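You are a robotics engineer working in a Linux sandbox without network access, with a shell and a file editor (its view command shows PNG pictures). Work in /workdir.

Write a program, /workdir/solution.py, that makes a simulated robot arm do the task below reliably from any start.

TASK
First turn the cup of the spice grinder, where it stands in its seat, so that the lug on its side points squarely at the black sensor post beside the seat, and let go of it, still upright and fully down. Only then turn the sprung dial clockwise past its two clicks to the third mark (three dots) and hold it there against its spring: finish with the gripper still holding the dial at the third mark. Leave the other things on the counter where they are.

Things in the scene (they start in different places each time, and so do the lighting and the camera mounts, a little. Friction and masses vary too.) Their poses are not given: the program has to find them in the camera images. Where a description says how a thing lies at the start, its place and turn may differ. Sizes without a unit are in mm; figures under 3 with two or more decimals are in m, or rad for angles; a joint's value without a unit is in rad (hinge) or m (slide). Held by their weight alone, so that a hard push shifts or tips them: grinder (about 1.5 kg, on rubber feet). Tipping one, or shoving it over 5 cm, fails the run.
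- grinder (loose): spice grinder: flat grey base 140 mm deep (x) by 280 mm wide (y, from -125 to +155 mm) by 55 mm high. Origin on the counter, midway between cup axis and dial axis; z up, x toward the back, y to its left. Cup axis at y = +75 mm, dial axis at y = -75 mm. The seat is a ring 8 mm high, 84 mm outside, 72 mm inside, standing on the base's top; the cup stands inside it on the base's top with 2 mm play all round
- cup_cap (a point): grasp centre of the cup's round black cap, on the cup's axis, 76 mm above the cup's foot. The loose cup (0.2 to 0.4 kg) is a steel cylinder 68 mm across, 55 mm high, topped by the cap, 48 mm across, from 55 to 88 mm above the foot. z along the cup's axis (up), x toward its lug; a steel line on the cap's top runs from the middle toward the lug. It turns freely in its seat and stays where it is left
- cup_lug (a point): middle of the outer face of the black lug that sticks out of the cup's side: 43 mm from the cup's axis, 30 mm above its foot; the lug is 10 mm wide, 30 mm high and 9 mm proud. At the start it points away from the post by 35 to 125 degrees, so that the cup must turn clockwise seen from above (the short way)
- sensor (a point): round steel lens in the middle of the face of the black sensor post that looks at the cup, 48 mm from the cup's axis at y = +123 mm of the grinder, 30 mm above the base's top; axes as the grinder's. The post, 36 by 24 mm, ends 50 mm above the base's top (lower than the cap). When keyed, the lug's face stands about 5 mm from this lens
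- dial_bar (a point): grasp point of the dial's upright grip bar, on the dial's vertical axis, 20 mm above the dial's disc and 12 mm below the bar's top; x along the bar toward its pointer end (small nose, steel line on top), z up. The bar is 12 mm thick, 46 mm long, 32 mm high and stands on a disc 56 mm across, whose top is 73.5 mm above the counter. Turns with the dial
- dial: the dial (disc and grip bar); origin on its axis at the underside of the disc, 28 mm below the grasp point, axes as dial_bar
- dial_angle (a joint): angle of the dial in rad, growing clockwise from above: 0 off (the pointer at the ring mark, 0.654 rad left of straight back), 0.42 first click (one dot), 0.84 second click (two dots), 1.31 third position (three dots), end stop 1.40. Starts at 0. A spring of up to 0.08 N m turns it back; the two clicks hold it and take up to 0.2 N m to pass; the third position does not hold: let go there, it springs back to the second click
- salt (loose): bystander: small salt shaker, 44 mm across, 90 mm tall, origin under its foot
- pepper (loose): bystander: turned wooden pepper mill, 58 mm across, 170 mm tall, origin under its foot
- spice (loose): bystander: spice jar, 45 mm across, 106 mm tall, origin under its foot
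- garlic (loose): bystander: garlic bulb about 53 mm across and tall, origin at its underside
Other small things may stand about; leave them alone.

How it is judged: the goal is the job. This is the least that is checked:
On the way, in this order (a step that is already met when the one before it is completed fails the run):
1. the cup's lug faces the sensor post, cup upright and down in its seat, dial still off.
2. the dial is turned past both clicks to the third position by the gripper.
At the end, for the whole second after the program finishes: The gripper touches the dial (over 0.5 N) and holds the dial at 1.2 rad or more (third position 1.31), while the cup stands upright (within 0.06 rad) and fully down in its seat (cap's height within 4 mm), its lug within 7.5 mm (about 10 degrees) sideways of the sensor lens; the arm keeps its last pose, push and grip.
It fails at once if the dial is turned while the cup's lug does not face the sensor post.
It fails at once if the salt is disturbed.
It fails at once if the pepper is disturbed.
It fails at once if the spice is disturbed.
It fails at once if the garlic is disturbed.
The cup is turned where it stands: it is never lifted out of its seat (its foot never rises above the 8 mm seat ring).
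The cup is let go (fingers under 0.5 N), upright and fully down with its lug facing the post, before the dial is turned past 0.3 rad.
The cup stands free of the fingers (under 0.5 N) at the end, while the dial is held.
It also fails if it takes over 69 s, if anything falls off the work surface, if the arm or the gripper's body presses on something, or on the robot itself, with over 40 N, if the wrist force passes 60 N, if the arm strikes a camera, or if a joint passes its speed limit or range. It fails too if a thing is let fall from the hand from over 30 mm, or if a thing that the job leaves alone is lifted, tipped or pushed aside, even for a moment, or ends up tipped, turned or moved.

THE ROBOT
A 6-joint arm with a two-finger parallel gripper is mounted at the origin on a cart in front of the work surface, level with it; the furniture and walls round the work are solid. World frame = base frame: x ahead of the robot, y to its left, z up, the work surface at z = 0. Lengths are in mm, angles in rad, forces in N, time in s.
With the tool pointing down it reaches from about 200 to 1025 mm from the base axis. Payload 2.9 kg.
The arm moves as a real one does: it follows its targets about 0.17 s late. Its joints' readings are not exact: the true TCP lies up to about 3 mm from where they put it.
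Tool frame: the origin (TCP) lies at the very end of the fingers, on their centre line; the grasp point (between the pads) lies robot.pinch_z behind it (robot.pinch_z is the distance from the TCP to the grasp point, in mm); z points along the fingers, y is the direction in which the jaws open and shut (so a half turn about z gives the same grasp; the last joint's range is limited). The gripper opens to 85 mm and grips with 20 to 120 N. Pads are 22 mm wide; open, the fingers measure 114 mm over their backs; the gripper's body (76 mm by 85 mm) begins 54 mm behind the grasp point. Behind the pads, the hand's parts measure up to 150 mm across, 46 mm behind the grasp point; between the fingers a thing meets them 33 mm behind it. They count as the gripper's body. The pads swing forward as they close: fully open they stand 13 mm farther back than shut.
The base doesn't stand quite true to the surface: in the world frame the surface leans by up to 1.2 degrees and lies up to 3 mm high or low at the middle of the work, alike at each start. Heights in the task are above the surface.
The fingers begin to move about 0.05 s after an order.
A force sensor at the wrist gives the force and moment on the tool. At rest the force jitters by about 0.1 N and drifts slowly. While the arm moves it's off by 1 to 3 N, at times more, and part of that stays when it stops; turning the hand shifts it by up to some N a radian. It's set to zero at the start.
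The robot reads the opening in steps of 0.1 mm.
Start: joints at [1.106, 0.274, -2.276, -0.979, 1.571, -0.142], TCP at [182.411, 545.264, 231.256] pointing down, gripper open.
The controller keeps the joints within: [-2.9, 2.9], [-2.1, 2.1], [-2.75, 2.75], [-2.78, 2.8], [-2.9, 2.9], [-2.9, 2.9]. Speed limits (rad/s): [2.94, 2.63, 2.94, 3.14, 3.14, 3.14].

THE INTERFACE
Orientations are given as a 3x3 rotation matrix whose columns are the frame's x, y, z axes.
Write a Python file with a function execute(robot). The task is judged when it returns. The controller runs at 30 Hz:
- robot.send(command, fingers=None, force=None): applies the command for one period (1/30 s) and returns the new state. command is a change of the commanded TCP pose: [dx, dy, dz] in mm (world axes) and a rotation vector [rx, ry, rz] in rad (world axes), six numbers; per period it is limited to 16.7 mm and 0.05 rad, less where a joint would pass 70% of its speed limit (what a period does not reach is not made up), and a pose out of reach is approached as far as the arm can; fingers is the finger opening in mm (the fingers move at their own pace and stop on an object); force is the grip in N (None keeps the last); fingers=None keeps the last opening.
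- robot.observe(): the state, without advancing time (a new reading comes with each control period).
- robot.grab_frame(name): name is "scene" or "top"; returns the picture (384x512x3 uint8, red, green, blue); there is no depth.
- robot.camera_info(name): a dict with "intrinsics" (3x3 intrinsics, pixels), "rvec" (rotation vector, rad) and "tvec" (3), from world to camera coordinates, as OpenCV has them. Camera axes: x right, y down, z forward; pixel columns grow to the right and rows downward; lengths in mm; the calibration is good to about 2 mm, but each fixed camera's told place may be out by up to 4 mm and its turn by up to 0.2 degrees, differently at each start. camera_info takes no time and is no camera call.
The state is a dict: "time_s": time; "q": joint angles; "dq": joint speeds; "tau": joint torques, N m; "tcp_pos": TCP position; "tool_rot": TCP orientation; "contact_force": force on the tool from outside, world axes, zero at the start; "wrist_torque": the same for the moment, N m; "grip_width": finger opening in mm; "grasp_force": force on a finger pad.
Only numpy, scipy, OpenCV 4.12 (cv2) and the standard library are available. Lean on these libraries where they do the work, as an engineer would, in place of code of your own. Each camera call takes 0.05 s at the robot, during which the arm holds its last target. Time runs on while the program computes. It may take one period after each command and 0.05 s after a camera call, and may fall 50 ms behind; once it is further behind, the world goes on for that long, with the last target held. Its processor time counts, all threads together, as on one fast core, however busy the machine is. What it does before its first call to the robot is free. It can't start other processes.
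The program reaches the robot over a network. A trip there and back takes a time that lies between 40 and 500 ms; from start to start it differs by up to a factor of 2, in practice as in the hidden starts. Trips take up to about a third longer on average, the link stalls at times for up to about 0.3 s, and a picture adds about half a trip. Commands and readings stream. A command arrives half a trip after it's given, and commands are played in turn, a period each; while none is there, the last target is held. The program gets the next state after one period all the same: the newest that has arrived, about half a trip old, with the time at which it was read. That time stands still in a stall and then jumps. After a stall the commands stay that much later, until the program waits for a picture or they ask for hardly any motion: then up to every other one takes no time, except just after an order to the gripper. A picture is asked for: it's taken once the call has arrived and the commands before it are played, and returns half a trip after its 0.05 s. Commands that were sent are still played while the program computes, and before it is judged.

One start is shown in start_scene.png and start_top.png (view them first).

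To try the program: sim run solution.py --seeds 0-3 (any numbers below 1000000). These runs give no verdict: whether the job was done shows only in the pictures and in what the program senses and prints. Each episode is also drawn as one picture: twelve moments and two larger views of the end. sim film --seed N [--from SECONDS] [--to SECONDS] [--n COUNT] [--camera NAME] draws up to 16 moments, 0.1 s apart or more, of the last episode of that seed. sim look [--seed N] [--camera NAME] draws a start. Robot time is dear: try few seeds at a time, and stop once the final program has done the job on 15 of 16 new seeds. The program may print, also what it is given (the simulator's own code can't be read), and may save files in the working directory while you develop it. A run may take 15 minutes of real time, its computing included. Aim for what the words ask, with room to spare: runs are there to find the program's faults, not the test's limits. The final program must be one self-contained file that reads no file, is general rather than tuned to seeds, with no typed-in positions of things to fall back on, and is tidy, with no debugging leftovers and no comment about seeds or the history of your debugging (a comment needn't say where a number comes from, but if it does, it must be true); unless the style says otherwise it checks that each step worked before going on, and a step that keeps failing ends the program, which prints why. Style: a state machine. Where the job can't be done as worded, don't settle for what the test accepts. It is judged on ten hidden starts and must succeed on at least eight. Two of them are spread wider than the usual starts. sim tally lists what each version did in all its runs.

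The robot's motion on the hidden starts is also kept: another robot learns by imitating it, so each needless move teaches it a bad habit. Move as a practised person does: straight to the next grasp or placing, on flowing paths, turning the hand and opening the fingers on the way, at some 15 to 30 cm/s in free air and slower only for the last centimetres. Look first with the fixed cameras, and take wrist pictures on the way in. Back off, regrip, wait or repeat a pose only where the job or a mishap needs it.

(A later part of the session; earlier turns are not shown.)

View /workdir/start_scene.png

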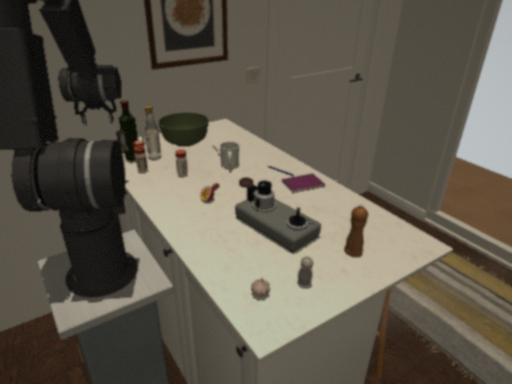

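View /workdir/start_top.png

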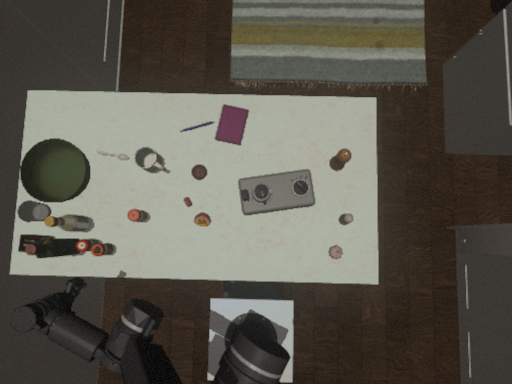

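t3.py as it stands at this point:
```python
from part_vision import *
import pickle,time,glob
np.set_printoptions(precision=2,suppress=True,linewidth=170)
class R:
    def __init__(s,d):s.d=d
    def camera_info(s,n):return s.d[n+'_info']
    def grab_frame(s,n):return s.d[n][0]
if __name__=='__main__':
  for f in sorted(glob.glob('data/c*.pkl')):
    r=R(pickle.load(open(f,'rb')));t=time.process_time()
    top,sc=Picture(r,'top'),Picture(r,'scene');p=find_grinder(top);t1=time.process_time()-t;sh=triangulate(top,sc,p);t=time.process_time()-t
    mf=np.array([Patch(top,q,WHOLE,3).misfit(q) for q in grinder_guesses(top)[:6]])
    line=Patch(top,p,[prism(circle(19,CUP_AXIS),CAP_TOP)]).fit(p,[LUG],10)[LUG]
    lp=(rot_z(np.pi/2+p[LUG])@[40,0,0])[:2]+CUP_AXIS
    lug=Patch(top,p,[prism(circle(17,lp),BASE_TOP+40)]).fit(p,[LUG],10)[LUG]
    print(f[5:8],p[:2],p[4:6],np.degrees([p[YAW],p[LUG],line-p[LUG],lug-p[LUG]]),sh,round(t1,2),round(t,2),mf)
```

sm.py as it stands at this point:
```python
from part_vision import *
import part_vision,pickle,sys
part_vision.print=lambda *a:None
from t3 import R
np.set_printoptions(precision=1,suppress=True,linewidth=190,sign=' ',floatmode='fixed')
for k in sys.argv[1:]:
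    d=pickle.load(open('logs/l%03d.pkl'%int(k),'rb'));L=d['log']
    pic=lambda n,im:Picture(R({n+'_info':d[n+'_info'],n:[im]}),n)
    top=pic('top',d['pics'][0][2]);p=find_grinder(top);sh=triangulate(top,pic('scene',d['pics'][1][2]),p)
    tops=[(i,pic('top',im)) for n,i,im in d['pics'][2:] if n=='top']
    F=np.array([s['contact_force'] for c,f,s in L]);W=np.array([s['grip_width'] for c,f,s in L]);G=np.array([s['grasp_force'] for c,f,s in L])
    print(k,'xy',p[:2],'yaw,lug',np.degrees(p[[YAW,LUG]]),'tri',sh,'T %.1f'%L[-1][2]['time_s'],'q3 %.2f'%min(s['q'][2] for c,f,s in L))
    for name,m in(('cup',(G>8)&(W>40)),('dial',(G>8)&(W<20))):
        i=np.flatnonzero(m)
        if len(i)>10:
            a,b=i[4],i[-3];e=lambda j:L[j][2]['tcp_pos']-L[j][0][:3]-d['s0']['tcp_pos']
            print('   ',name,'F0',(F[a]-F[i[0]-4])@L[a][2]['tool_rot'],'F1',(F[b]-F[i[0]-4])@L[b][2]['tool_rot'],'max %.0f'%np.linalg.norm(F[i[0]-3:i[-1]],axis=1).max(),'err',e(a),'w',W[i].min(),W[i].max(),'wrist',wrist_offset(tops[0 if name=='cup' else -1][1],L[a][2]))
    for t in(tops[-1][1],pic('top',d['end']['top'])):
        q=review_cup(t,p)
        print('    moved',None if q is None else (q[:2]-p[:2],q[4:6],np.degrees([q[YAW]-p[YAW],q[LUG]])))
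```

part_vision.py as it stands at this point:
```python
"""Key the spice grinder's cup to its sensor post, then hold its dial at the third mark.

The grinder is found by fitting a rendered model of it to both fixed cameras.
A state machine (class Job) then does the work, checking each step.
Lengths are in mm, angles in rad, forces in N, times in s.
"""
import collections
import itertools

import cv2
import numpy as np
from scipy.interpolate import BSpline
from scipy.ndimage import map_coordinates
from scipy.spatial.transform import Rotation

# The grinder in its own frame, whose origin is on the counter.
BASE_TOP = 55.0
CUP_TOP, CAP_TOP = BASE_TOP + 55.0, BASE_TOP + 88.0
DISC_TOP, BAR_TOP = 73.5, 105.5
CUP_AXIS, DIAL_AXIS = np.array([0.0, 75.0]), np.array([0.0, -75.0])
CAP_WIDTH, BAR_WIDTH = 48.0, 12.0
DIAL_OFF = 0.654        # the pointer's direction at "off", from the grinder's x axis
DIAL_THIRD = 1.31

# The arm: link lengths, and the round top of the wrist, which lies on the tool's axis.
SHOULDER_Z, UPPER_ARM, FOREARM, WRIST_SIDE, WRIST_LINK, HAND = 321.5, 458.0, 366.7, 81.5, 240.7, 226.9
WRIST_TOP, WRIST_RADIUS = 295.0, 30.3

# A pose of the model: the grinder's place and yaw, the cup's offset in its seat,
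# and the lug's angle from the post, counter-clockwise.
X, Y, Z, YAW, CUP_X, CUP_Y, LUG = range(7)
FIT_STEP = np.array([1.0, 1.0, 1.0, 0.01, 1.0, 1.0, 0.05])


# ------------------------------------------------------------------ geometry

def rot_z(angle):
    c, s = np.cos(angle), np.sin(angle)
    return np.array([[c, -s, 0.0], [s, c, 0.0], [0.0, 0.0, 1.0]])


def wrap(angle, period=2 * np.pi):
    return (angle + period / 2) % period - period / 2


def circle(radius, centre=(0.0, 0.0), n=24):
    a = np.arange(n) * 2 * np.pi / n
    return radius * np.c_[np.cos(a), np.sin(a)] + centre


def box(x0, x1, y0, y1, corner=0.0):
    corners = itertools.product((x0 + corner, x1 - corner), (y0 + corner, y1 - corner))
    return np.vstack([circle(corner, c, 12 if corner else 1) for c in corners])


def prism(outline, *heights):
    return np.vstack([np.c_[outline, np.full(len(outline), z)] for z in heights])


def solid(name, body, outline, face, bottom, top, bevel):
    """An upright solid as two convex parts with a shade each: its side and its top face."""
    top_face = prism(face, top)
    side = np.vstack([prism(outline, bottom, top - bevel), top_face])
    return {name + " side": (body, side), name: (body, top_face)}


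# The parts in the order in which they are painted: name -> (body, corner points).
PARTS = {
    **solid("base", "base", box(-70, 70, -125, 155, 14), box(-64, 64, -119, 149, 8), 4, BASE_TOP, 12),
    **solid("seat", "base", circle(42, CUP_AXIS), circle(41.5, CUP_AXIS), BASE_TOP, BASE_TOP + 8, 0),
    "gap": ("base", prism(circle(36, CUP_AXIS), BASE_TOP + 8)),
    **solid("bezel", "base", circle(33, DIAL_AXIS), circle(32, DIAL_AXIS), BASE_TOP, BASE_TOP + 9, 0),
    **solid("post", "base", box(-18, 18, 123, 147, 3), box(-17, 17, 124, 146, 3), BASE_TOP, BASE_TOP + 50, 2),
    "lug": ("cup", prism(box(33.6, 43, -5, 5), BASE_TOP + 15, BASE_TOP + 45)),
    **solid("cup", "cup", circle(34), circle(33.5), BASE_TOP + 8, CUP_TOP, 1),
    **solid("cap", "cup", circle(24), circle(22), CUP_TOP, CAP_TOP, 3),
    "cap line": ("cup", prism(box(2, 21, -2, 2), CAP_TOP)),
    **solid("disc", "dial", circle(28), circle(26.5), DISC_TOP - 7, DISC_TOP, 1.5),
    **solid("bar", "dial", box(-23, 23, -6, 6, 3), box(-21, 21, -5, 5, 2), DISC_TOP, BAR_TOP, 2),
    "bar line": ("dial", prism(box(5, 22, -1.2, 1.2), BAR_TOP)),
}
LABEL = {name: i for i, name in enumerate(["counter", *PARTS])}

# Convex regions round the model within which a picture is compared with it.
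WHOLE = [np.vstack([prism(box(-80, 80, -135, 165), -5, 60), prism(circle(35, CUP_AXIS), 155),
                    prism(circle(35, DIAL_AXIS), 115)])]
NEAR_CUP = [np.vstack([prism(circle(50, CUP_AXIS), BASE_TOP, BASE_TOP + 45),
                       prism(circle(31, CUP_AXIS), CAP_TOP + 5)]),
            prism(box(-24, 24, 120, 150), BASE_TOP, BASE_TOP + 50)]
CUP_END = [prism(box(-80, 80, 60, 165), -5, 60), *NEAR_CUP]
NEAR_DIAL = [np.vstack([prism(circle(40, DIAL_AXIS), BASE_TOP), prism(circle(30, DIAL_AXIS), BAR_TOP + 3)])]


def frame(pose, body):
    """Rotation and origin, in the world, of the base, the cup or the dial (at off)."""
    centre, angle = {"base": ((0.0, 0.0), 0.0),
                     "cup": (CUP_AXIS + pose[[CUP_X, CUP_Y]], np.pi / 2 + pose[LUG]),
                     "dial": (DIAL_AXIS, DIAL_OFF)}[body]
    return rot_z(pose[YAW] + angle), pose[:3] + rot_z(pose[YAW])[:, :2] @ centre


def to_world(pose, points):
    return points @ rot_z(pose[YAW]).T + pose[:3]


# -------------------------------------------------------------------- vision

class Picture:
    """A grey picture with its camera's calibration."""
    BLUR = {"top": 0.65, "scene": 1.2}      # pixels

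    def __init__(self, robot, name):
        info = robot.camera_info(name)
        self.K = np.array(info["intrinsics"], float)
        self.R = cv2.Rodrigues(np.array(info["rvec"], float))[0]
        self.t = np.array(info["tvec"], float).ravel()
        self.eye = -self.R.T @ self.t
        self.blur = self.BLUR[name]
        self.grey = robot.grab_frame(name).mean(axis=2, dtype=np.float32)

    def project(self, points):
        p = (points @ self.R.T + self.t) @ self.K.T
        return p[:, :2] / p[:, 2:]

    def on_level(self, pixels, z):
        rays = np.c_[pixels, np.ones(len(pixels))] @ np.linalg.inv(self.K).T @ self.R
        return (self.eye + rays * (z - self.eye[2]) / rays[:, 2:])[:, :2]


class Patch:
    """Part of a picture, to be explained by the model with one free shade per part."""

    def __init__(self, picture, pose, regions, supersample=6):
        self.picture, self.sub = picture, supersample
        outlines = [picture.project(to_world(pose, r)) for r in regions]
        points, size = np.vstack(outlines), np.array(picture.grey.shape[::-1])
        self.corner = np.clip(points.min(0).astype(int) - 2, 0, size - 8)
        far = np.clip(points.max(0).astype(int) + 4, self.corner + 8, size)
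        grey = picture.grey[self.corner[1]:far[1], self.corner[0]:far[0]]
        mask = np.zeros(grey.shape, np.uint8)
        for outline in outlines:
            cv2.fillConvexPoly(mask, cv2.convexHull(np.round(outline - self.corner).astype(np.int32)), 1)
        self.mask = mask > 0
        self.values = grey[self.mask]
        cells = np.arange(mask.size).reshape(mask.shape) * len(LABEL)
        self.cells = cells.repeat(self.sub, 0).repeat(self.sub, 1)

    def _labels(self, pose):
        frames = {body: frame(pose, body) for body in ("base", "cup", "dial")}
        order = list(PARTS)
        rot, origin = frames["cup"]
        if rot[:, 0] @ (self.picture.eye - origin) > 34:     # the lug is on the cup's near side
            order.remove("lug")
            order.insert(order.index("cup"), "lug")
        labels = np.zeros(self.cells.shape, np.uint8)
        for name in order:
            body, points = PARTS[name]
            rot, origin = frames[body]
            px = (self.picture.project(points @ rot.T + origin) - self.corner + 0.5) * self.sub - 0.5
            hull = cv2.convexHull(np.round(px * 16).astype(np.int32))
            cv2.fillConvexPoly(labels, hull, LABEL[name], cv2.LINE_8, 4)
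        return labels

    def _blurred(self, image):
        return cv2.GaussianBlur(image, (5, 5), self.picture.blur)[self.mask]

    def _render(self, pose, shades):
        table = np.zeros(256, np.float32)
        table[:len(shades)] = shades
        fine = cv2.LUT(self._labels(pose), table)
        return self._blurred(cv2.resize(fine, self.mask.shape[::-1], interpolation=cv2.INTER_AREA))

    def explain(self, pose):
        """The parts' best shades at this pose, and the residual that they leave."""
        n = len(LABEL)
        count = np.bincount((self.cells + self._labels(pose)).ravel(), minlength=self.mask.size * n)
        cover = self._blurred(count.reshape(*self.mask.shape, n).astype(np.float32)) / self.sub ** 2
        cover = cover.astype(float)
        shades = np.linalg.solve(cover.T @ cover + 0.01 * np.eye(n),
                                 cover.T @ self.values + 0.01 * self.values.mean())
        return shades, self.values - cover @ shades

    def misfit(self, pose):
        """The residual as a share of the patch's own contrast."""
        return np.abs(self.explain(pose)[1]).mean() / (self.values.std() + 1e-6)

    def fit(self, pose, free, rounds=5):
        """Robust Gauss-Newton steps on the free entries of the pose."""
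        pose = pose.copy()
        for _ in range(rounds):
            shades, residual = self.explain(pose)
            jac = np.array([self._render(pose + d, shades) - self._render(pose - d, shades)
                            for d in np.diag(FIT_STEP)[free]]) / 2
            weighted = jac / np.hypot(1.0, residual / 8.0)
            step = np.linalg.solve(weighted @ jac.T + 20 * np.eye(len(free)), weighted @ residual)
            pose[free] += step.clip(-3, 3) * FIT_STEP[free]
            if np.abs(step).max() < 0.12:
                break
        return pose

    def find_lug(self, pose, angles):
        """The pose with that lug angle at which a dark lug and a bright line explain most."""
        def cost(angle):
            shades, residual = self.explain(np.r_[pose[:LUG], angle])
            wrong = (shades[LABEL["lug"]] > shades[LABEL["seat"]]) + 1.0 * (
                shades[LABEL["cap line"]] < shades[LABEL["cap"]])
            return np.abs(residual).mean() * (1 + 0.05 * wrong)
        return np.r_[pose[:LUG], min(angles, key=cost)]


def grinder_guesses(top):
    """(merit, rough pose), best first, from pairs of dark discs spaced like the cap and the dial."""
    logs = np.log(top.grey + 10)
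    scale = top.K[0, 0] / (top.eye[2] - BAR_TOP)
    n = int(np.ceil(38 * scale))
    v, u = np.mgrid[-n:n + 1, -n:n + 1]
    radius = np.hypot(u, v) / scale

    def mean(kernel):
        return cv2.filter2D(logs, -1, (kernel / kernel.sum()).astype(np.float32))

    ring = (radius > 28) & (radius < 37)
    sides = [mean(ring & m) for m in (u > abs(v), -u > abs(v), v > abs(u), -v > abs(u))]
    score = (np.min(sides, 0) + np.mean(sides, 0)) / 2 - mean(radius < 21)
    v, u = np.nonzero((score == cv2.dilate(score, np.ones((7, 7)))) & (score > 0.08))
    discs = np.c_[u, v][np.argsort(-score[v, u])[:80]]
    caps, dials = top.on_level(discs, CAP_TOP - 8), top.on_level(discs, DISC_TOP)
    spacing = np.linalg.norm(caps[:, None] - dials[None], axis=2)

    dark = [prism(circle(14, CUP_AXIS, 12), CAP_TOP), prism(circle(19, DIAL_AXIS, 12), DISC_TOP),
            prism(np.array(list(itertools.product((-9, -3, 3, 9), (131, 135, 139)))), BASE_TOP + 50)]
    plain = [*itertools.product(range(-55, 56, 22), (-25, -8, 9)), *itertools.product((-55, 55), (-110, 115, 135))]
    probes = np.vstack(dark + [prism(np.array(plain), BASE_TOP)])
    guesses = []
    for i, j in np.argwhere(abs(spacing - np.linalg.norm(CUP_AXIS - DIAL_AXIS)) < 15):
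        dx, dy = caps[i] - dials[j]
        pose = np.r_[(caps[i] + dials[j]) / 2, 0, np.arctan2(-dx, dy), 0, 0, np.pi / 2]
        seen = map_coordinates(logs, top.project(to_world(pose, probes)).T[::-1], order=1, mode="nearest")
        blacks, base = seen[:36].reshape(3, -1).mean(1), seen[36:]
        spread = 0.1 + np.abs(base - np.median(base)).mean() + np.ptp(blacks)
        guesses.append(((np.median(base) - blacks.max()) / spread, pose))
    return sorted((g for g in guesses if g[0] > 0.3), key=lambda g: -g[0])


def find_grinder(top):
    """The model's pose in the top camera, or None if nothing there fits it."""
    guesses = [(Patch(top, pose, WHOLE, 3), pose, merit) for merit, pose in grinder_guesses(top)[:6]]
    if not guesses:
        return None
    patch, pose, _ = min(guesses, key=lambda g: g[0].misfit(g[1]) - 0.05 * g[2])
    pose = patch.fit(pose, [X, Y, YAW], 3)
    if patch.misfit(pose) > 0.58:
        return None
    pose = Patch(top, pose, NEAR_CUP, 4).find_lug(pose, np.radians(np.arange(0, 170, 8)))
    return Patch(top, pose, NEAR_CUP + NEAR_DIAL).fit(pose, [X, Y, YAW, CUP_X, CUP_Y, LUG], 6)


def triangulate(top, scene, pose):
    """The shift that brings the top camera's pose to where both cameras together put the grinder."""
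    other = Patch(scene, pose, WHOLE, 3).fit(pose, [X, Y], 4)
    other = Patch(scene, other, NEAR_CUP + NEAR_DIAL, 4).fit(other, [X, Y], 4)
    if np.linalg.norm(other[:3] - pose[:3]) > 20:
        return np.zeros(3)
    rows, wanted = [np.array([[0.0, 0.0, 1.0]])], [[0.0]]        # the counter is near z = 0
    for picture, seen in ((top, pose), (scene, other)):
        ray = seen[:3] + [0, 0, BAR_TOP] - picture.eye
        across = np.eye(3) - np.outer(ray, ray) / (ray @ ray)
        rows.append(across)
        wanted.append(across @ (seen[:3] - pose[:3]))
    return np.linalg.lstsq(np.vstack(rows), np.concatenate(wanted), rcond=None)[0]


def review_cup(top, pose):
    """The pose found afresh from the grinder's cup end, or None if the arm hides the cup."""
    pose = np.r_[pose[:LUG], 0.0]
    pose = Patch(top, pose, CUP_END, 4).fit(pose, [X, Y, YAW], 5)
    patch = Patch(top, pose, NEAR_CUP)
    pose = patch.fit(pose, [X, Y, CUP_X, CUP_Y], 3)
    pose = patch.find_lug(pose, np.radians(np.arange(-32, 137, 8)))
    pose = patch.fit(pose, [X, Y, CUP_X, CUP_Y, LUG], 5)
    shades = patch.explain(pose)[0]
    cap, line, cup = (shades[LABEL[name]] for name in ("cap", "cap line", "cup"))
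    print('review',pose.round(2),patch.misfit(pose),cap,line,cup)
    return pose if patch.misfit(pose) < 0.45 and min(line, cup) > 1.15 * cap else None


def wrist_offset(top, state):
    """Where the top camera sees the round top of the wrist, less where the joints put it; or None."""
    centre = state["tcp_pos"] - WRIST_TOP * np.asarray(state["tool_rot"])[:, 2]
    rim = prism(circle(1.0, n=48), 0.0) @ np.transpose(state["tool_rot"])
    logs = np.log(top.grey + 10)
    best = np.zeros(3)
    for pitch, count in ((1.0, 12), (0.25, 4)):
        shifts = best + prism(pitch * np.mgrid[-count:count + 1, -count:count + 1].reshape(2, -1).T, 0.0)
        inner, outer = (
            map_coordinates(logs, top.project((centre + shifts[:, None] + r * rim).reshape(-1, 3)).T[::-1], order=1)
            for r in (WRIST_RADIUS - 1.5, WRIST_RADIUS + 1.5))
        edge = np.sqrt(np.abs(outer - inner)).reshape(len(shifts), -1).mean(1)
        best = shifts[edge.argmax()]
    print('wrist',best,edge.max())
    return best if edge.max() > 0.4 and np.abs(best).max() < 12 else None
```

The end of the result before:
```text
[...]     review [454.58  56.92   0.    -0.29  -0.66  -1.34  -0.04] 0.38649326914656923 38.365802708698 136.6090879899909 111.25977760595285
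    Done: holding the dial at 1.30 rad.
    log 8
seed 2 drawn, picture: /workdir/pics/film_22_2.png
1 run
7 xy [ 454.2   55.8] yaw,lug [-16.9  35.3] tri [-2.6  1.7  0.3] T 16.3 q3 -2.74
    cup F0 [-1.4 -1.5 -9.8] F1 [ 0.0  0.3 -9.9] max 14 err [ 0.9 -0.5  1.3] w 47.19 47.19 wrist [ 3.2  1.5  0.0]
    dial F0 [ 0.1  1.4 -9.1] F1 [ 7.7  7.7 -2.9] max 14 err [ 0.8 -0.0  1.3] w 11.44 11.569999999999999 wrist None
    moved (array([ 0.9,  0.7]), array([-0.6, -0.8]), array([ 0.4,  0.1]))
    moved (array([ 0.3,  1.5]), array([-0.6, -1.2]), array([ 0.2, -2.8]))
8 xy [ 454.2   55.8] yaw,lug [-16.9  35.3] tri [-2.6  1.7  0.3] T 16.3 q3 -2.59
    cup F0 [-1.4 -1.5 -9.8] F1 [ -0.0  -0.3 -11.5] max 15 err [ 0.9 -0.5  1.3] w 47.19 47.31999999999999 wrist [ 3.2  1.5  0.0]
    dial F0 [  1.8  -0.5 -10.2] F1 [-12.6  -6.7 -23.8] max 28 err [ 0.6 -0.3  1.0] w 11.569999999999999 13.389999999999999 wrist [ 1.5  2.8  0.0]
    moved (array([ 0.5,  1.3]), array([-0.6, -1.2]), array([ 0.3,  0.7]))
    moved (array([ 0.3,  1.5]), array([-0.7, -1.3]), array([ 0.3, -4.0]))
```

```bash
cd /workdir; cat > lz.py <<'E'
from part_vision import *
import part_vision,pickle,sys
part_vision.print=lambda *a:None
from t3 import R
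rows=[]
for k in sys.argv[1:]:
    d=pickle.load(open('logs/l%03d.pkl'%int(k),'rb'))
    pic=lambda n,im:Picture(R({n+'_info':d[n+'_info'],n:[im]}),n)
    T=[im for n,i,im in d['pics'] if n=='top'];T=[pic('top',im) for im in T[::2]+[d['end']['top']]]
    p=find_grinder(T[0]);r1=[];r2=[]
    for j,t in enumerate(T):
        q=p if j==0 else review_cup(t,p)
        if q is None:q=p
        P=Patch(t,q,NEAR_CUP);m=t.grey.copy();h,w=P.mask.shape
        m[P.corner[1]:P.corner[1]+h,P.corner[0]:P.corner[0]+w][P.mask]-=P.explain(q)[1]
        c=t.project(to_world(p,np.array([[0,90,100.]])))[0].astype(int)
        for im,r in((t.grey,r1),(m,r2)):
            r.append(cv2.resize((255*(im[c[1]-18:c[1]+18,c[0]-21:c[0]+21]/190).clip(0,1)).astype(np.uint8),None,fx=10,fy=10,interpolation=cv2.INTER_NEAREST))
        print(np.degrees(q[LUG]))
    rows+=[np.hstack((r+[r[0]*0]*4)[:4]) for r in(r1,r2)]
cv2.imwrite('v.png',np.vstack(rows))
E
python3 lz.py 7 4
```

View /workdir/v.png

```text
35.25717181181127
8.048296054519145
0.14360759655160873
-2.8095367034623653
51.31208283253456
0.2783381427839978
0.6815021665730346
```

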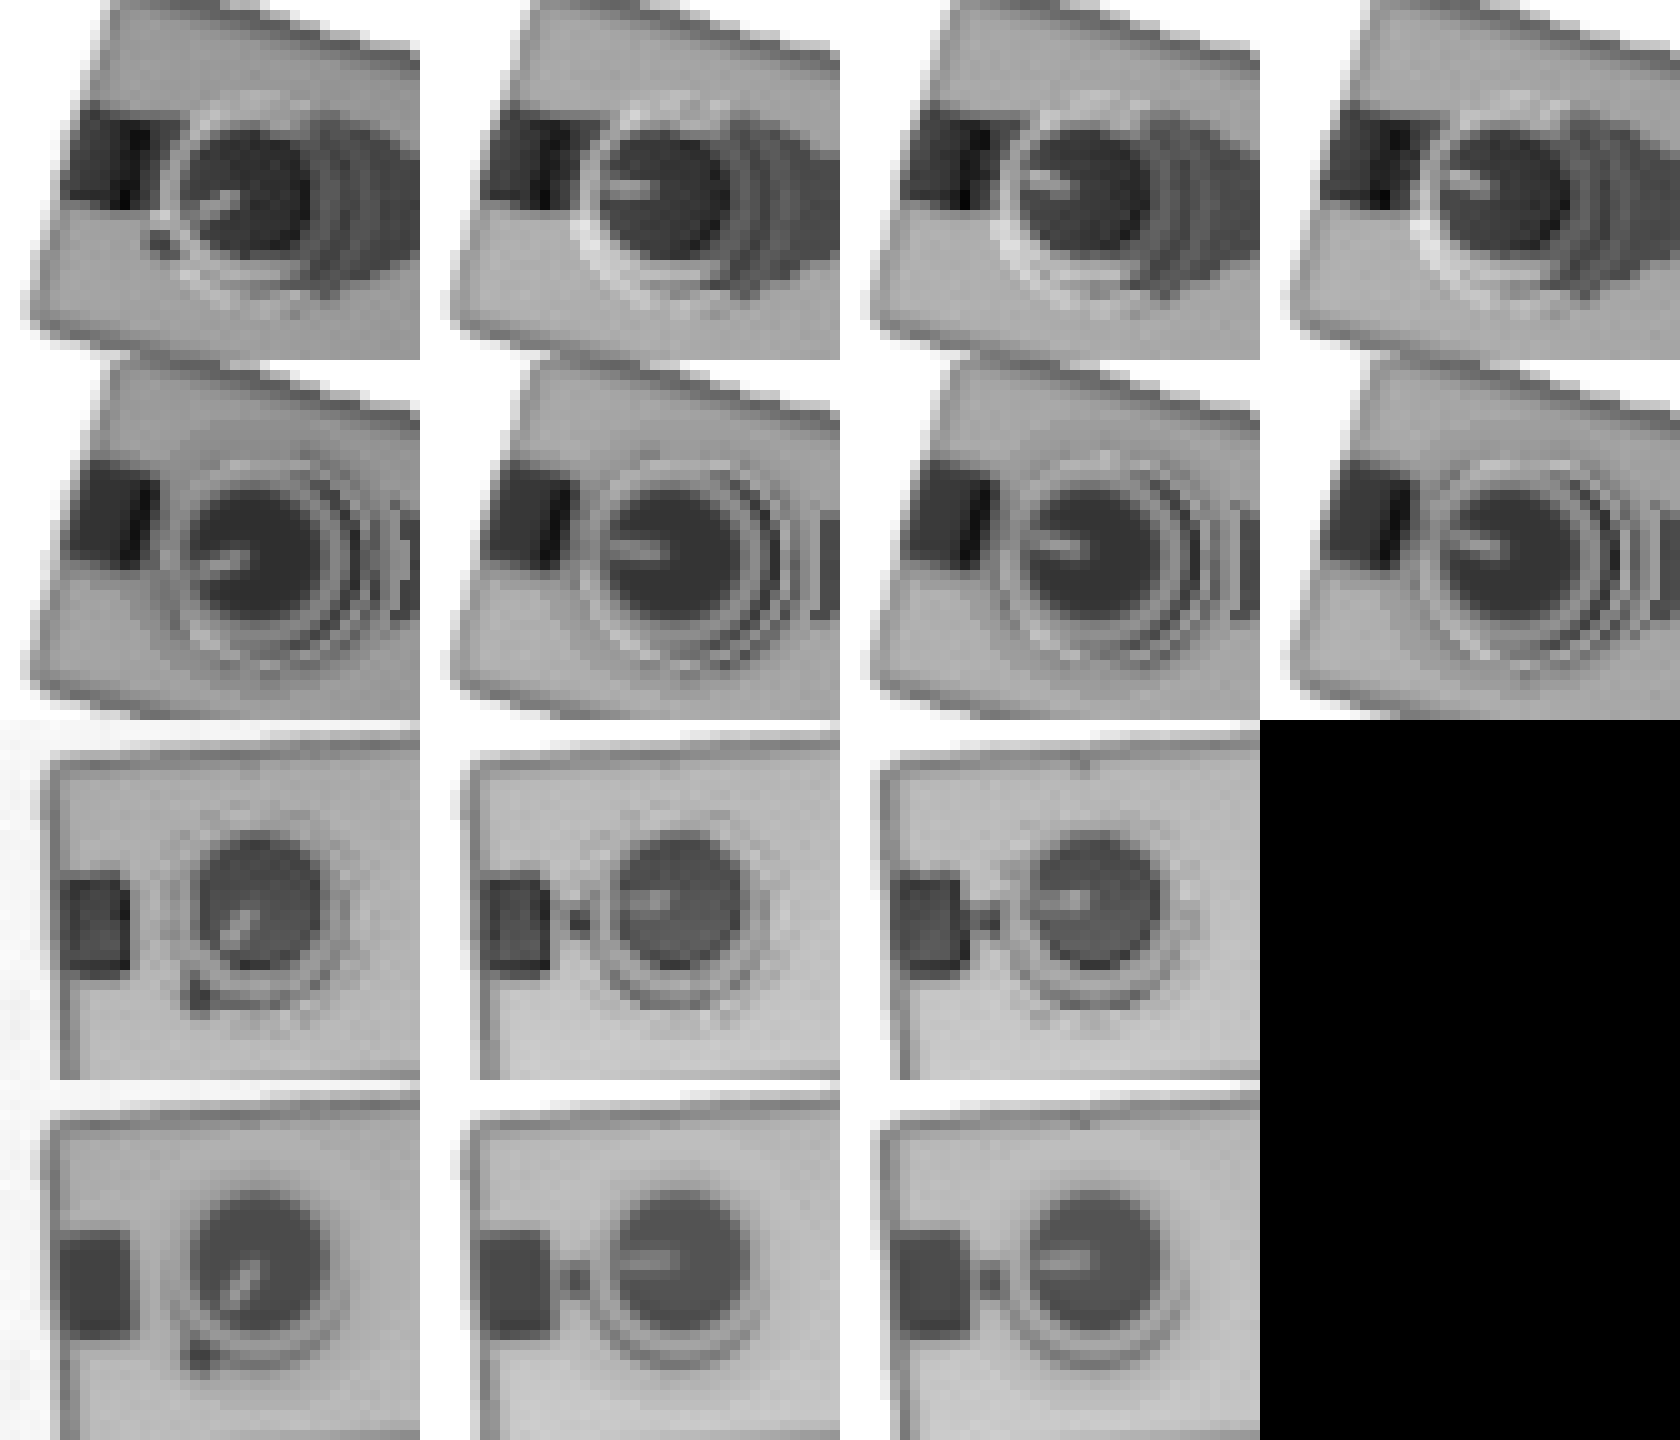

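```bash
cd /workdir; python3 - <<'E'
s=open('part_vision.py').read()
s=s.replace('''def find_grinder(top):''','''def refine_lug(top, pose):
    """Fit the lug's angle to the lug and the cap's line alone, so that shadows elsewhere do not count."""
    toward = rot_z(np.pi / 2 + pose[LUG])[:2, 0]
    regions = [prism(circle(16, CUP_AXIS + 40 * toward), BASE_TOP + 40),
               prism(circle(11, CUP_AXIS + 9 * toward), CAP_TOP)]
    return Patch(top, pose, regions, 12).fit(pose, [LUG], 8)


def find_grinder(top):''')
s=s.replace('''    return Patch(top, pose, NEAR_CUP + NEAR_DIAL).fit(pose, [X, Y, YAW, CUP_X, CUP_Y, LUG], 6)''','''    pose = Patch(top, pose, NEAR_CUP + NEAR_DIAL).fit(pose, [X, Y, YAW, CUP_X, CUP_Y, LUG], 6)
    return refine_lug(top, pose)''')
s=s.replace("return pose if patch.misfit(pose) < 0.45","return refine_lug(top, pose) if patch.misfit(pose) < 0.5")
open('part_vision.py','w').write(s)
E
cat part_vision.py part_motion.py logwrap.py > dev.py; sim run dev.py --seeds 6-11 | grep -v 'goal\|drawn'; python3 sm.py 9 10 11 12 13 14
cat > lv.py <<'E'
from part_vision import *
import part_vision,pickle,sys
part_vision.print=lambda *a:None
part_vision.refine_lug=lambda t,p:p
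from t3 import R
np.set_printoptions(precision=1,suppress=True,linewidth=190,sign=' ',floatmode='fixed')
def var(t,p):
    to=rot_z(np.pi/2+p[LUG])[:2,0]
    a=prism(circle(16,CUP_AXIS+40*to),BASE_TOP+40);b=prism(circle(11,CUP_AXIS+9*to),CAP_TOP)
    return np.degrees([p[LUG]]+[Patch(t,p,r,12).fit(p,[LUG],8)[LUG] for r in([a,b],[a],[b])])
for k in sys.argv[1:]:
    d=pickle.load(open('logs/l%03d.pkl'%int(k),'rb'));L=d['log']
    pic=lambda n,im:Picture(R({n+'_info':d[n+'_info'],n:[im]}),n)
    t=pic('top',d['pics'][0][2]);p=find_grinder(t)
    i=[j for j,(c,f,s) in enumerate(L) if s['grasp_force']>8 and s['grip_width']>40]
    y=lambda j:np.arctan2(*L[j][2]['tool_rot'][1::-1,0])
    turn=np.degrees(sum(y(j-1)-y(j) for j in i))
    T=[im for n,j,im in d['pics'] if n=='top' and j>i[-1]]+list(d['end'].values())
    sc=pic('scene',d['pics'][1][2]);o=Patch(sc,p,WHOLE,3).fit(p,[X,Y],4);o=Patch(sc,o,NEAR_CUP+NEAR_DIAL).fit(o,[X,Y],4);to=rot_z(np.pi/2+p[LUG])[:2,0]
    o=Patch(sc,o,[prism(circle(15,CUP_AXIS+39*to),BASE_TOP+22,BASE_TOP+38)],12).fit(o,[LUG],8)
    out=[var(t,p)-turn,np.degrees([o[LUG]])-turn]
    for im in T:
        t=pic('top',im);q=review_cup(t,p);out.append(None if q is None else var(t,q))
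    print(k,'%.0f'%turn,*out)
E
python3 lv.py 0 1 $(seq 4 14)
```

```text
seed 6: ran (12.33 s, 0.27 s of it while the program computed)
  peaks (forces smoothed over 0.04 s; joint_speed as a share of its limit): {'wrist_N': 22.94, 'joint_speed': 0.38}
  printed:
    pose [541.34  -8.49   0.    -0.08   1.11   0.47   1.15] [-2.68 -0.04  1.43]
    wrist [ 2.5  -0.25  0.  ] 0.4117594
    review [539.16  -6.72   0.    -0.09   1.81   0.75  -0.01] 0.20608071184045917 64.67430332138281 131.43965189252722 146.43806643625837
    Done: holding the dial at 1.30 rad.
    log 9
seed 7: ran (13.33 s, 0.23 s of it while the program computed)
  peaks (forces smoothed over 0.04 s; joint_speed as a share of its limit): {'wrist_N': 17.1, 'joint_speed': 0.45}
  printed:
    pose [570.62  71.53   0.    -0.19  -0.19   0.79   1.92] [-3.87 -0.71 -0.79]
    wrist [-0.25  0.5   0.  ] 0.64180195
    review [569.84  72.64   0.    -0.2   -1.32   1.99  -0.01] 0.15826320700751897 43.37585038368219 119.6914264784698 126.15483444563921
    Done: holding the dial at 1.30 rad.
    log 10
seed 8: ran (12.18 s, 0.23 s of it while the program computed)
  peaks (forces smoothed over 0.04 s; joint_speed as a share of its limit): {'wrist_N': 12.23, 'joint_speed': 0.39}
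  printed:
    pose [557.27  75.56   0.     0.2    0.84  -0.57   1.21] [-1.5  -1.28  0.79]
    wrist [ 0. -1.  0.] 0.58503765
    review [557.03  77.39   0.     0.2    1.13  -0.88  -0.03] 0.19313215869264735 53.96224176775803 180.069627943051 175.71146043402675
    Done: holding the dial at 1.30 rad.
    log 11
seed 9: ran (14.12 s, 0.19 s of it while the program computed)
  peaks (forces smoothed over 0.04 s; joint_speed as a share of its limit): {'wrist_N': 27.21, 'joint_speed': 0.45}
  printed:
    pose [624.08 -42.     0.     0.19   0.67   0.71   2.05] [-5.16  1.17  0.78]
    wrist [4.75 2.75 0.  ] 0.5719967
    review [623.2  -40.61   0.     0.19   0.58   1.82   0.01] 0.24000257848883366 52.72935567884908 144.28991336586625 143.51555346070498
    Done: holding the dial at 1.30 rad.
    log 12
seed 10: ran (13.19 s, 0.19 s of it while the program computed)
  peaks (forces smoothed over 0.04 s; joint_speed as a share of its limit): {'wrist_N': 16.73, 'joint_speed': 0.44}
  printed:
    pose [546.06  38.96   0.    -0.25   0.6   -0.22   1.95] [-1.54 -0.76  1.63]
    wrist [1.   2.25 0.  ] 0.4825134
    review [545.13  41.55   0.    -0.26  -0.11   1.62   0.08] 0.18473710290293907 60.32622235290203 122.83689261294086 142.33277517241834
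    Done: holding the dial at 1.30 rad.
    log 13
seed 11: ran (12.61 s, 0.44 s of it while the program computed)
  peaks (forces smoothed over 0.04 s; joint_speed as a share of its limit): {'wrist_N': 15.49, 'joint_speed': 0.38}
  printed:
    pose [587.61 -90.52   0.    -0.33   0.08   1.43   0.79] [-2.74 -1.89 -1.22]
    wrist [-5.75  0.5   0.  ] 0.60546446
    review [585.87 -90.6    0.    -0.33   1.32   0.09   0.05] 0.3542925832122615 22.90800376133945 126.88598544914211 139.59707644351252
    Done: holding the dial at 1.30 rad.
    log 14
6 run
9 xy [541.3  -8.5] yaw,lug [-4.6 65.8] tri [ 0.0  1.0  1.4] T 10.7 q3 -2.46
    cup F0 [  0.4  -2.5 -11.0] F1 [ 2.4  0.8 -8.7] max 11 err [ 0.7 -0.6  1.4] w 47.19 47.19 wrist [ 2.5 -0.2  0.0]
    dial F0 [ -0.2  -3.4 -14.0] F1 [-10.2  -7.6 -14.0] max 23 err [ 0.7  0.2  1.4] w 11.309999999999999 11.309999999999999 wrist [ 2.5 -0.5  0.0]
    moved (array([-2.2,  1.8]), array([ 1.8,  0.7]), array([-0.6, -1.1]))
    moved (array([-1.5,  1.3]), array([ 1.5,  0.9]), array([-0.3, -0.5]))
10 xy [ 570.6   71.5] yaw,lug [-10.9 109.8] tri [-1.2  0.3 -0.8] T 11.6 q3 -2.43
    cup F0 [ 1.5 -1.2 -7.5] F1 [-0.4  8.1  1.6] max 9 err [ 0.8 -0.4  1.4] w 47.19 47.19 wrist [-0.2  0.5  0.0]
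    dial F0 [-4.5  0.5 -9.0] F1 [  3.5  13.5 -10.8] max 19 err [ 0.7  0.1  1.1] w 11.44 11.44 wrist [ 1.0  1.8  0.0]
    moved (array([-0.8,  1.1]), array([-1.3,  2.0]), array([-0.3, -1.6]))
    moved (array([-0.5,  2.8]), array([-1.0,  2.1]), array([-0.3, -2.2]))
11 xy [ 557.3   75.6] yaw,lug [ 11.2  69.6] tri [ 1.2 -0.3  0.8] T 10.6 q3 -2.44
    cup F0 [ 1.2 -2.1 -9.6] F1 [ 0.9 -1.5 -9.2] max 12 err [ 0.8 -0.5  1.4] w 47.19 47.19 wrist [ 0.0 -1.0  0.0]
    dial F0 [-1.0  1.5 -9.8] F1 [ 2.5  7.2 -6.6] max 11 err [ 0.8  0.1  1.5] w 11.44 11.44 wrist [-0.2 -0.5  0.0]
    moved (array([-0.2,  1.8]), array([ 1.1, -0.9]), array([ 0.3, -1.7]))
    moved (array([-0.9,  2.4]), array([ 1.5, -0.9]), array([ 0.1,  0.3]))
12 xy [624.1 -42.0] yaw,lug [  10.9  117.7] tri [-2.5  2.2  0.8] T 12.4 q3 -2.45
    cup F0 [  1.6 -19.8 -18.5] F1 [-4.5 12.8 -3.0] max 27 err [ 0.6 -0.5  1.4] w 47.19 47.709999999999994 wrist [ 4.8  2.8  0.0]
    dial F0 [-1.8 -1.0 -4.7] F1 [ -6.1 -11.8  -4.3] max 20 err [ 0.6  0.0  1.0] w 11.309999999999999 11.309999999999999 wrist [ 3.8  2.8  0.0]
    moved (array([-0.9,  1.4]), array([ 0.6,  1.8]), array([ 0.2,  0.7]))
    moved (array([-0.1,  1.0]), array([ 0.2,  1.6]), array([ 0.3,  4.0]))
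13 xy [ 546.1   39.0] yaw,lug [-14.2 111.5] tri [ 1.2  0.2  1.6] T 11.6 q3 -2.49
    cup F0 [  0.9 -10.4 -12.7] F1 [-4.1  8.5 -6.3] max 17 err [ 0.5 -0.5  1.2] w 47.19 47.19 wrist [ 1.0  2.2  0.0]
    dial F0 [-0.3  1.5 -9.6] F1 [  3.7   3.5 -11.0] max 12 err [ 0.8 -0.2  1.3] w 11.309999999999999 11.309999999999999 wrist [ 1.5  1.8  0.0]
    moved (array([-0.9,  2.6]), array([-0.1,  1.6]), array([-0.5,  3.6]))
    moved (array([-0.9,  2.6]), array([-0.0,  1.6]), array([-0.5,  3.7]))
14 xy [587.6 -90.5] yaw,lug [-18.7  45.1] tri [-0.0 -0.9 -1.2] T 11.0 q3 -2.47
    cup F0 [-0.8  5.0 -6.9] F1 [  0.1   2.1 -11.5] max 17 err [ 1.8 -0.6  2.5] w 47.19 47.19 wrist [-5.8  0.5  0.0]
    dial F0 [-1.4  1.7 -7.8] F1 [-5.6 -9.9 -6.4] max 17 err [ 0.6  0.1  1.1] w 11.44 11.44 wrist [-6.0  1.0  0.0]
    moved (array([-1.7, -0.1]), array([ 1.3,  0.1]), array([-0.1,  3.1]))
    moved (array([-0.1, -1.0]), array([ 0.3,  0.3]), array([ 0.2,  2.7]))
0 102 [ 0.5  0.5  1.3 -5.3] [-2.0] [ 2.5  3.1  3.7  2.2] [ 0.2  1.2  1.3  0.2]
1 117 [ 0.5  0.4 -1.9  6.0] [ 1.3] [ 2.6  2.5  3.8 -7.1] [ 2.2  2.3  3.8 -6.6]
4 51 [ 0.3  0.1  0.3 -0.9] [-0.8] [ 0.3  0.3  0.2  0.5] [ 0.7  0.8  0.7  1.7] None
5 40 [ 0.7  0.9  0.6  2.9] [-11.3] [ 0.7  0.1  0.3 -1.8] [-0.1 -0.6 -0.4 -2.7] None
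6 51 [ 0.5  0.6  0.9 -1.0] [-3.6] [ 0.8  0.8  0.9  0.1] [ 1.2  1.3  1.4  0.2] None
7 42 [-7.2 -4.0 -2.4 -7.9] [-6.5] [ 0.1 -0.0 -2.3  1.9] [-2.8 -2.8 -3.4 -0.2]
8 42 [-6.6 -3.4 -1.8 -7.3] [-5.9] [ 0.7 -1.7 -3.4  0.0] [-4.0 -3.2 -4.2 -2.0]
9 65 [ 0.2  0.5  2.2 -4.5] [-4.0] [-0.8 -1.1 -1.0 -7.2] [-0.3 -0.5 -0.2 -8.6]
10 109 [ 0.7  0.7  0.9 -0.5] [ 4.6] [-0.7 -1.6 -1.3 -3.2] [-2.1 -2.2 -2.0 -3.0]
11 69 [ 0.0  0.5  0.9 -5.0] [ 5.3] [-1.5 -1.7 -1.8 -1.3] [ 0.3  0.3  0.4  0.3]
12 117 [ 0.7  0.6 -1.6  6.3] [ 1.4] [ 0.4  0.7  2.6 -7.5] [ 4.3  4.0  5.0 -6.7]
13 111 [ 0.9  0.7  0.4  2.6] [-0.5] [ 4.8  3.6  4.1  1.8] [ 5.4  3.7  4.3  2.2]
14 45 [ 0.3  0.4  1.8 -1.1] [-4.2] [ 2.7  3.1  3.9 -1.0] [ 2.9  2.7  3.1 -0.5]
```

```bash
cd /workdir; cat > tl.py <<'E'
import pickle,sys,numpy as np
for k in sys.argv[1:]:
    L=pickle.load(open('logs/l%03d.pkl'%int(k),'rb'))['log']
    t=np.array([s['time_s'] for c,f,s in L]);t,i=np.unique(t,return_index=True);S=[L[j][2] for j in i]
    T=np.arange(0,t[-1],.1);f=lambda v:np.array([np.interp(T,t,c) for c in np.array(v).reshape(len(t),-1).T]).T
    v=np.linalg.norm(np.diff(f([s['tcp_pos'] for s in S]),axis=0),axis=1)*10;w=abs(np.diff(f([s['q'][5] for s in S])[:,0]))*10;g=abs(np.diff(f([s['grip_width'] for s in S])[:,0]))*10
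    print(k,''.join(str(min(9,int(a/30))) if a>12 else 'r' if b>.08 else 'g' if c>8 else '.' for a,b,c in zip(v,w,g)))
E
python3 tl.py 9 10 11 12 13 14; ls looks | wc -l
cat > lk.py <<'E'
from part_vision import *
import pickle,glob
from t3 import R
np.set_printoptions(precision=2,suppress=True,linewidth=190)
info=pickle.load(open('data/c00.pkl','rb'))['top_info'];ims=[]
for f in sorted(glob.glob('looks/*.png')):
    im=cv2.imread(f);t=Picture(R({'top_info':info,'top':[im[...,::-1]]}),'top');p=find_grinder(t)
    g=grinder_guesses(t)[:6];sc=np.array([[m,Patch(t,q,WHOLE,3).misfit(q)] for m,q in g]);sc=sc[np.argsort(sc[:,1]-.05*sc[:,0])][:2]
    if p is None:print(f,None,sc.ravel());continue
    print(f,p[:2].round(),np.degrees(p[[YAW,LUG]]).round(),'r',np.hypot(*frame(p,'dial')[1][:2]).round(),np.hypot(*frame(p,'cup')[1][:2]).round(),sc.ravel())
    c=t.project(to_world(p,np.array([[0,85,100.]])))[0].astype(int);v=cv2.resize(im[c[1]-20:c[1]+20,c[0]-20:c[0]+20],None,fx=4,fy=4,interpolation=cv2.INTER_CUBIC)
    r,o=frame(p,'cup');u=(t.project((o+r@[54,0,95])[None])[0]-c+20.5)*4;cv2.circle(v,tuple(u.astype(int).tolist()),2,(0,0,255),-1);ims.append(v)
ims+=[ims[0]*0]*(-len(ims)%10)
cv2.imwrite('v.png',np.vstack([np.hstack(ims[i:i+10]) for i in range(0,len(ims),10)]))
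E
OMP_NUM_THREADS=1 python3 lk.py
```

View /workdir/v.png

```text
9 .........136788888888888888888887754210gggggg..rrrrrrrrrrrrrrrggg.1355678766764210gggggg...rrrrrrrrrrrrrrrr
10 ........02578888888988889988887754210ggggg...rrrrrrrrrrrrrrrrrrrrrrrgggg.1466787656753210ggggggg..rrrrrrrrrrrrrrrr..
11 .........1467888888888888888887653210ggggg...rrrrrrrrrrrrrrrgggg1245677766664310ggggggg...rrrrrrrrrrrrrrr
12 ..........13578888888888888998888888765321.gggggg...rrrrrrrrrrrrrrrrrrrrrrrr.ggg..1356688766654210ggggggg...rrrrrrrrrrrrrrrr
13 ........13578888888888888888888764321gggggg...rrrrrrrrrrrrrrrrrrrrrrr.ggg.1456788666764210ggggggg...rrrrrrrrrrrrrrr
14 ...........1357888888888888888888888888754210ggggg...rrrrrrrrrrrgggg01456787666653210gggggg...rrrrrrrrrrrrrrrr
60
looks/20.png [607. -95.] [ -0. 125.] r 630.0 606.0 [3.91 0.41 1.29 0.39]
looks/21.png [527. -45.] [-19.  44.] r 516.0 552.0 [1.98 0.39 1.32 0.73]
looks/22.png [565. -47.] [  4. 109.] r 583.0 561.0 [3.07 0.33 1.54 0.7 ]
looks/23.png [594.  96.] [-18.  52.] r 571.0 640.0 [2.3  0.37 1.32 0.69]
looks/24.png [511.  65.] [-0. 46.] r 511.0 532.0 [1.47 0.32 1.32 0.76]
looks/25.png [ 445. -103.] [ -7. 107.] r 470.0 457.0 [2.4  0.5  1.84 0.51]
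looks/26.png [466. -55.] [ 7. 54.] r 492.0 460.0 [2.88 0.37 0.79 0.58]
looks/27.png [451. -33.] [-9. 53.] r 452.0 466.0 [4.42 0.34 1.51 0.67]
looks/28.png [536.  -1.] [-19. 120.] r 517.0 564.0 [3.73 0.39 1.87 0.51]
looks/29.png [405. -33.] [-11.  72.] r 405.0 422.0 [2.57 0.22 1.52 0.72]
looks/30.png [466. -94.] [ 1. 47.] r 497.0 464.0 [2.25 0.36 2.04 0.49]
looks/31.png [625. -29.] [-3. 55.] r 630.0 631.0 [2.46 0.45 2.41 0.52]
looks/32.png [444. -12.] [-8. 95.] r 442.0 461.0 [4.14 0.32 1.49 0.76]
looks/33.png [579.  67.] [-11.  86.] r 565.0 611.0 [3.53 0.28 1.23 0.67]
looks/34.png [505. -50.] [  7. 116.] r 528.0 497.0 [3.57 0.24 1.79 0.48]
looks/35.png [553. -94.] [ 17. 117.] r 598.0 534.0 [3.24 0.26 1.98 0.49]
looks/36.png [427.  -8.] [ -5. 113.] r 429.0 440.0 [4.51 0.41 0.73 0.69]
looks/37.png [620. -77.] [ 6. 41.] r 646.0 613.0 [3.05 0.27 2.58 0.6 ]
looks/38.png [ 475. -111.] [ 4. 82.] r 515.0 474.0 [2.77 0.37 1.35 0.61]
looks/39.png [466. -37.] [-8. 58.] r 469.0 480.0 [3.16 0.3  1.93 0.76]
looks/40.png [533.  14.] [-20.  67.] r 510.0 567.0 [3.74 0.37 1.49 0.42]
looks/41.png None [1.31 0.7  1.69 0.78]
looks/42.png [589.  44.] [  5. 107.] r 597.0 596.0 [3.11 0.41 1.4  0.52]
looks/43.png [ 469. -124.] [13. 59.] r 525.0 456.0 [2.74 0.25 1.43 0.66]
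looks/44.png [ 547. -108.] [18. 68.] r 598.0 524.0 [2.27 0.44 1.25 0.48]
looks/45.png [436.  71.] [12. 85.] r 452.0 446.0 [5.63 0.49 1.16 0.5 ]
looks/46.png [489. -37.] [  4. 106.] r 506.0 487.0 [1.46 0.37 0.81 0.63]
looks/47.png [621.  77.] [-15. 115.] r 601.0 660.0 [4.06 0.22 2.05 0.77]
looks/48.png [606. -90.] [ 8. 84.] r 638.0 598.0 [2.15 0.4  3.18 0.63]
looks/49.png [ 445. -102.] [  1. 124.] r 480.0 445.0 [2.2  0.4  1.18 0.57]
looks/50.png [555. 109.] [16. 84.] r 577.0 564.0 [2.95 0.38 1.21 0.7 ]
looks/51.png [559.  -7.] [-14. 100.] r 547.0 582.0 [3.5  0.34 1.27 0.64]
looks/52.png [565. -38.] [-20.  33.] r 550.0 593.0 [2.97 0.37 1.1  0.7 ]
looks/53.png [478. 132.] [16. 98.] r 502.0 502.0 [3.8  0.25 1.52 0.68]
looks/54.png [ 438. -103.] [ 2. 47.] r 475.0 438.0 [2.66 0.3  1.52 0.64]
looks/55.png [526. 142.] [-10. 120.] r 517.0 583.0 [4.18 0.37 1.41 0.8 ]
looks/56.png [628.  -2.] [ 9. 68.] r 645.0 622.0 [2.42 0.39 1.24 0.69]
looks/57.png [ 592. -131.] [ -8. 101.] r 618.0 607.0 [3.51 0.23 1.65 0.72]
looks/58.png [489.  54.] [-13.  50.] r 472.0 524.0 [3.46 0.25 1.45 0.7 ]
looks/59.png [452.  22.] [ -5. 122.] r 448.0 469.0 [2.7  0.27 1.74 0.75]
looks/60.png [504. -85.] [ 18. 123.] r 550.0 483.0 [1.63 0.52 2.72 0.75]
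looks/61.png [435.  76.] [  8. 120.] r 446.0 451.0 [2.76 0.31 2.21 0.53]
looks/62.png [580. 113.] [-10. 114.] r 569.0 624.0 [4.92 0.25 2.3  0.76]
looks/63.png [561.  88.] [-1. 61.] r 560.0 586.0 [4.57 0.33 1.74 0.6 ]
looks/64.png [501.  80.] [-9. 93.] r 490.0 536.0 [2.21 0.3  1.54 0.76]
looks/65.png [558. -74.] [-11.  41.] r 563.0 575.0 [4.17 0.43 1.52 0.49]
looks/66.png [570.  83.] [ 4. 75.] r 575.0 587.0 [2.73 0.28 2.54 0.77]
looks/67.png [ 524. -130.] [-10.  52.] r 550.0 540.0 [2.82 0.37 1.12 0.71]
looks/68.png [527. 147.] [ 2. 79.] r 534.0 569.0 [2.54 0.39 2.6  0.73]
looks/69.png [617.  18.] [ 9. 77.] r 631.0 614.0 [3.78 0.25 1.57 0.73]
looks/70.png [543.  99.] [17. 33.] r 565.0 552.0 [3.14 0.38 1.49 0.64]
looks/71.png [621.  -3.] [ 4. 55.] r 631.0 621.0 [2.46 0.22 1.46 0.66]
looks/72.png [ 544. -149.] [-17.  -7.] r 567.0 572.0 [3.09 0.25 2.26 0.48]
looks/73.png [497.  81.] [18. 51.] r 520.0 499.0 [2.8  0.49 1.59 0.68]
looks/74.png [533. -96.] [  5. 104.] r 566.0 527.0 [2.83 0.32 1.3  0.49]
looks/75.png [ 418. -147.] [  6. 122.] r 480.0 418.0 [1.75 0.4  1.06 0.79]
looks/76.png [630.  16.] [  7. 123.] r 642.0 625.0 [3.53 0.31 1.63 0.65]
looks/77.png [461.   2.] [-8. 43.] r 456.0 477.0 [3.51 0.35 1.41 0.46]
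looks/78.png [469. 167.] [12. 66.] r 493.0 515.0 [3.32 0.26 1.58 0.75]
looks/79.png None [2.42 0.77 1.04 0.7 ]
```

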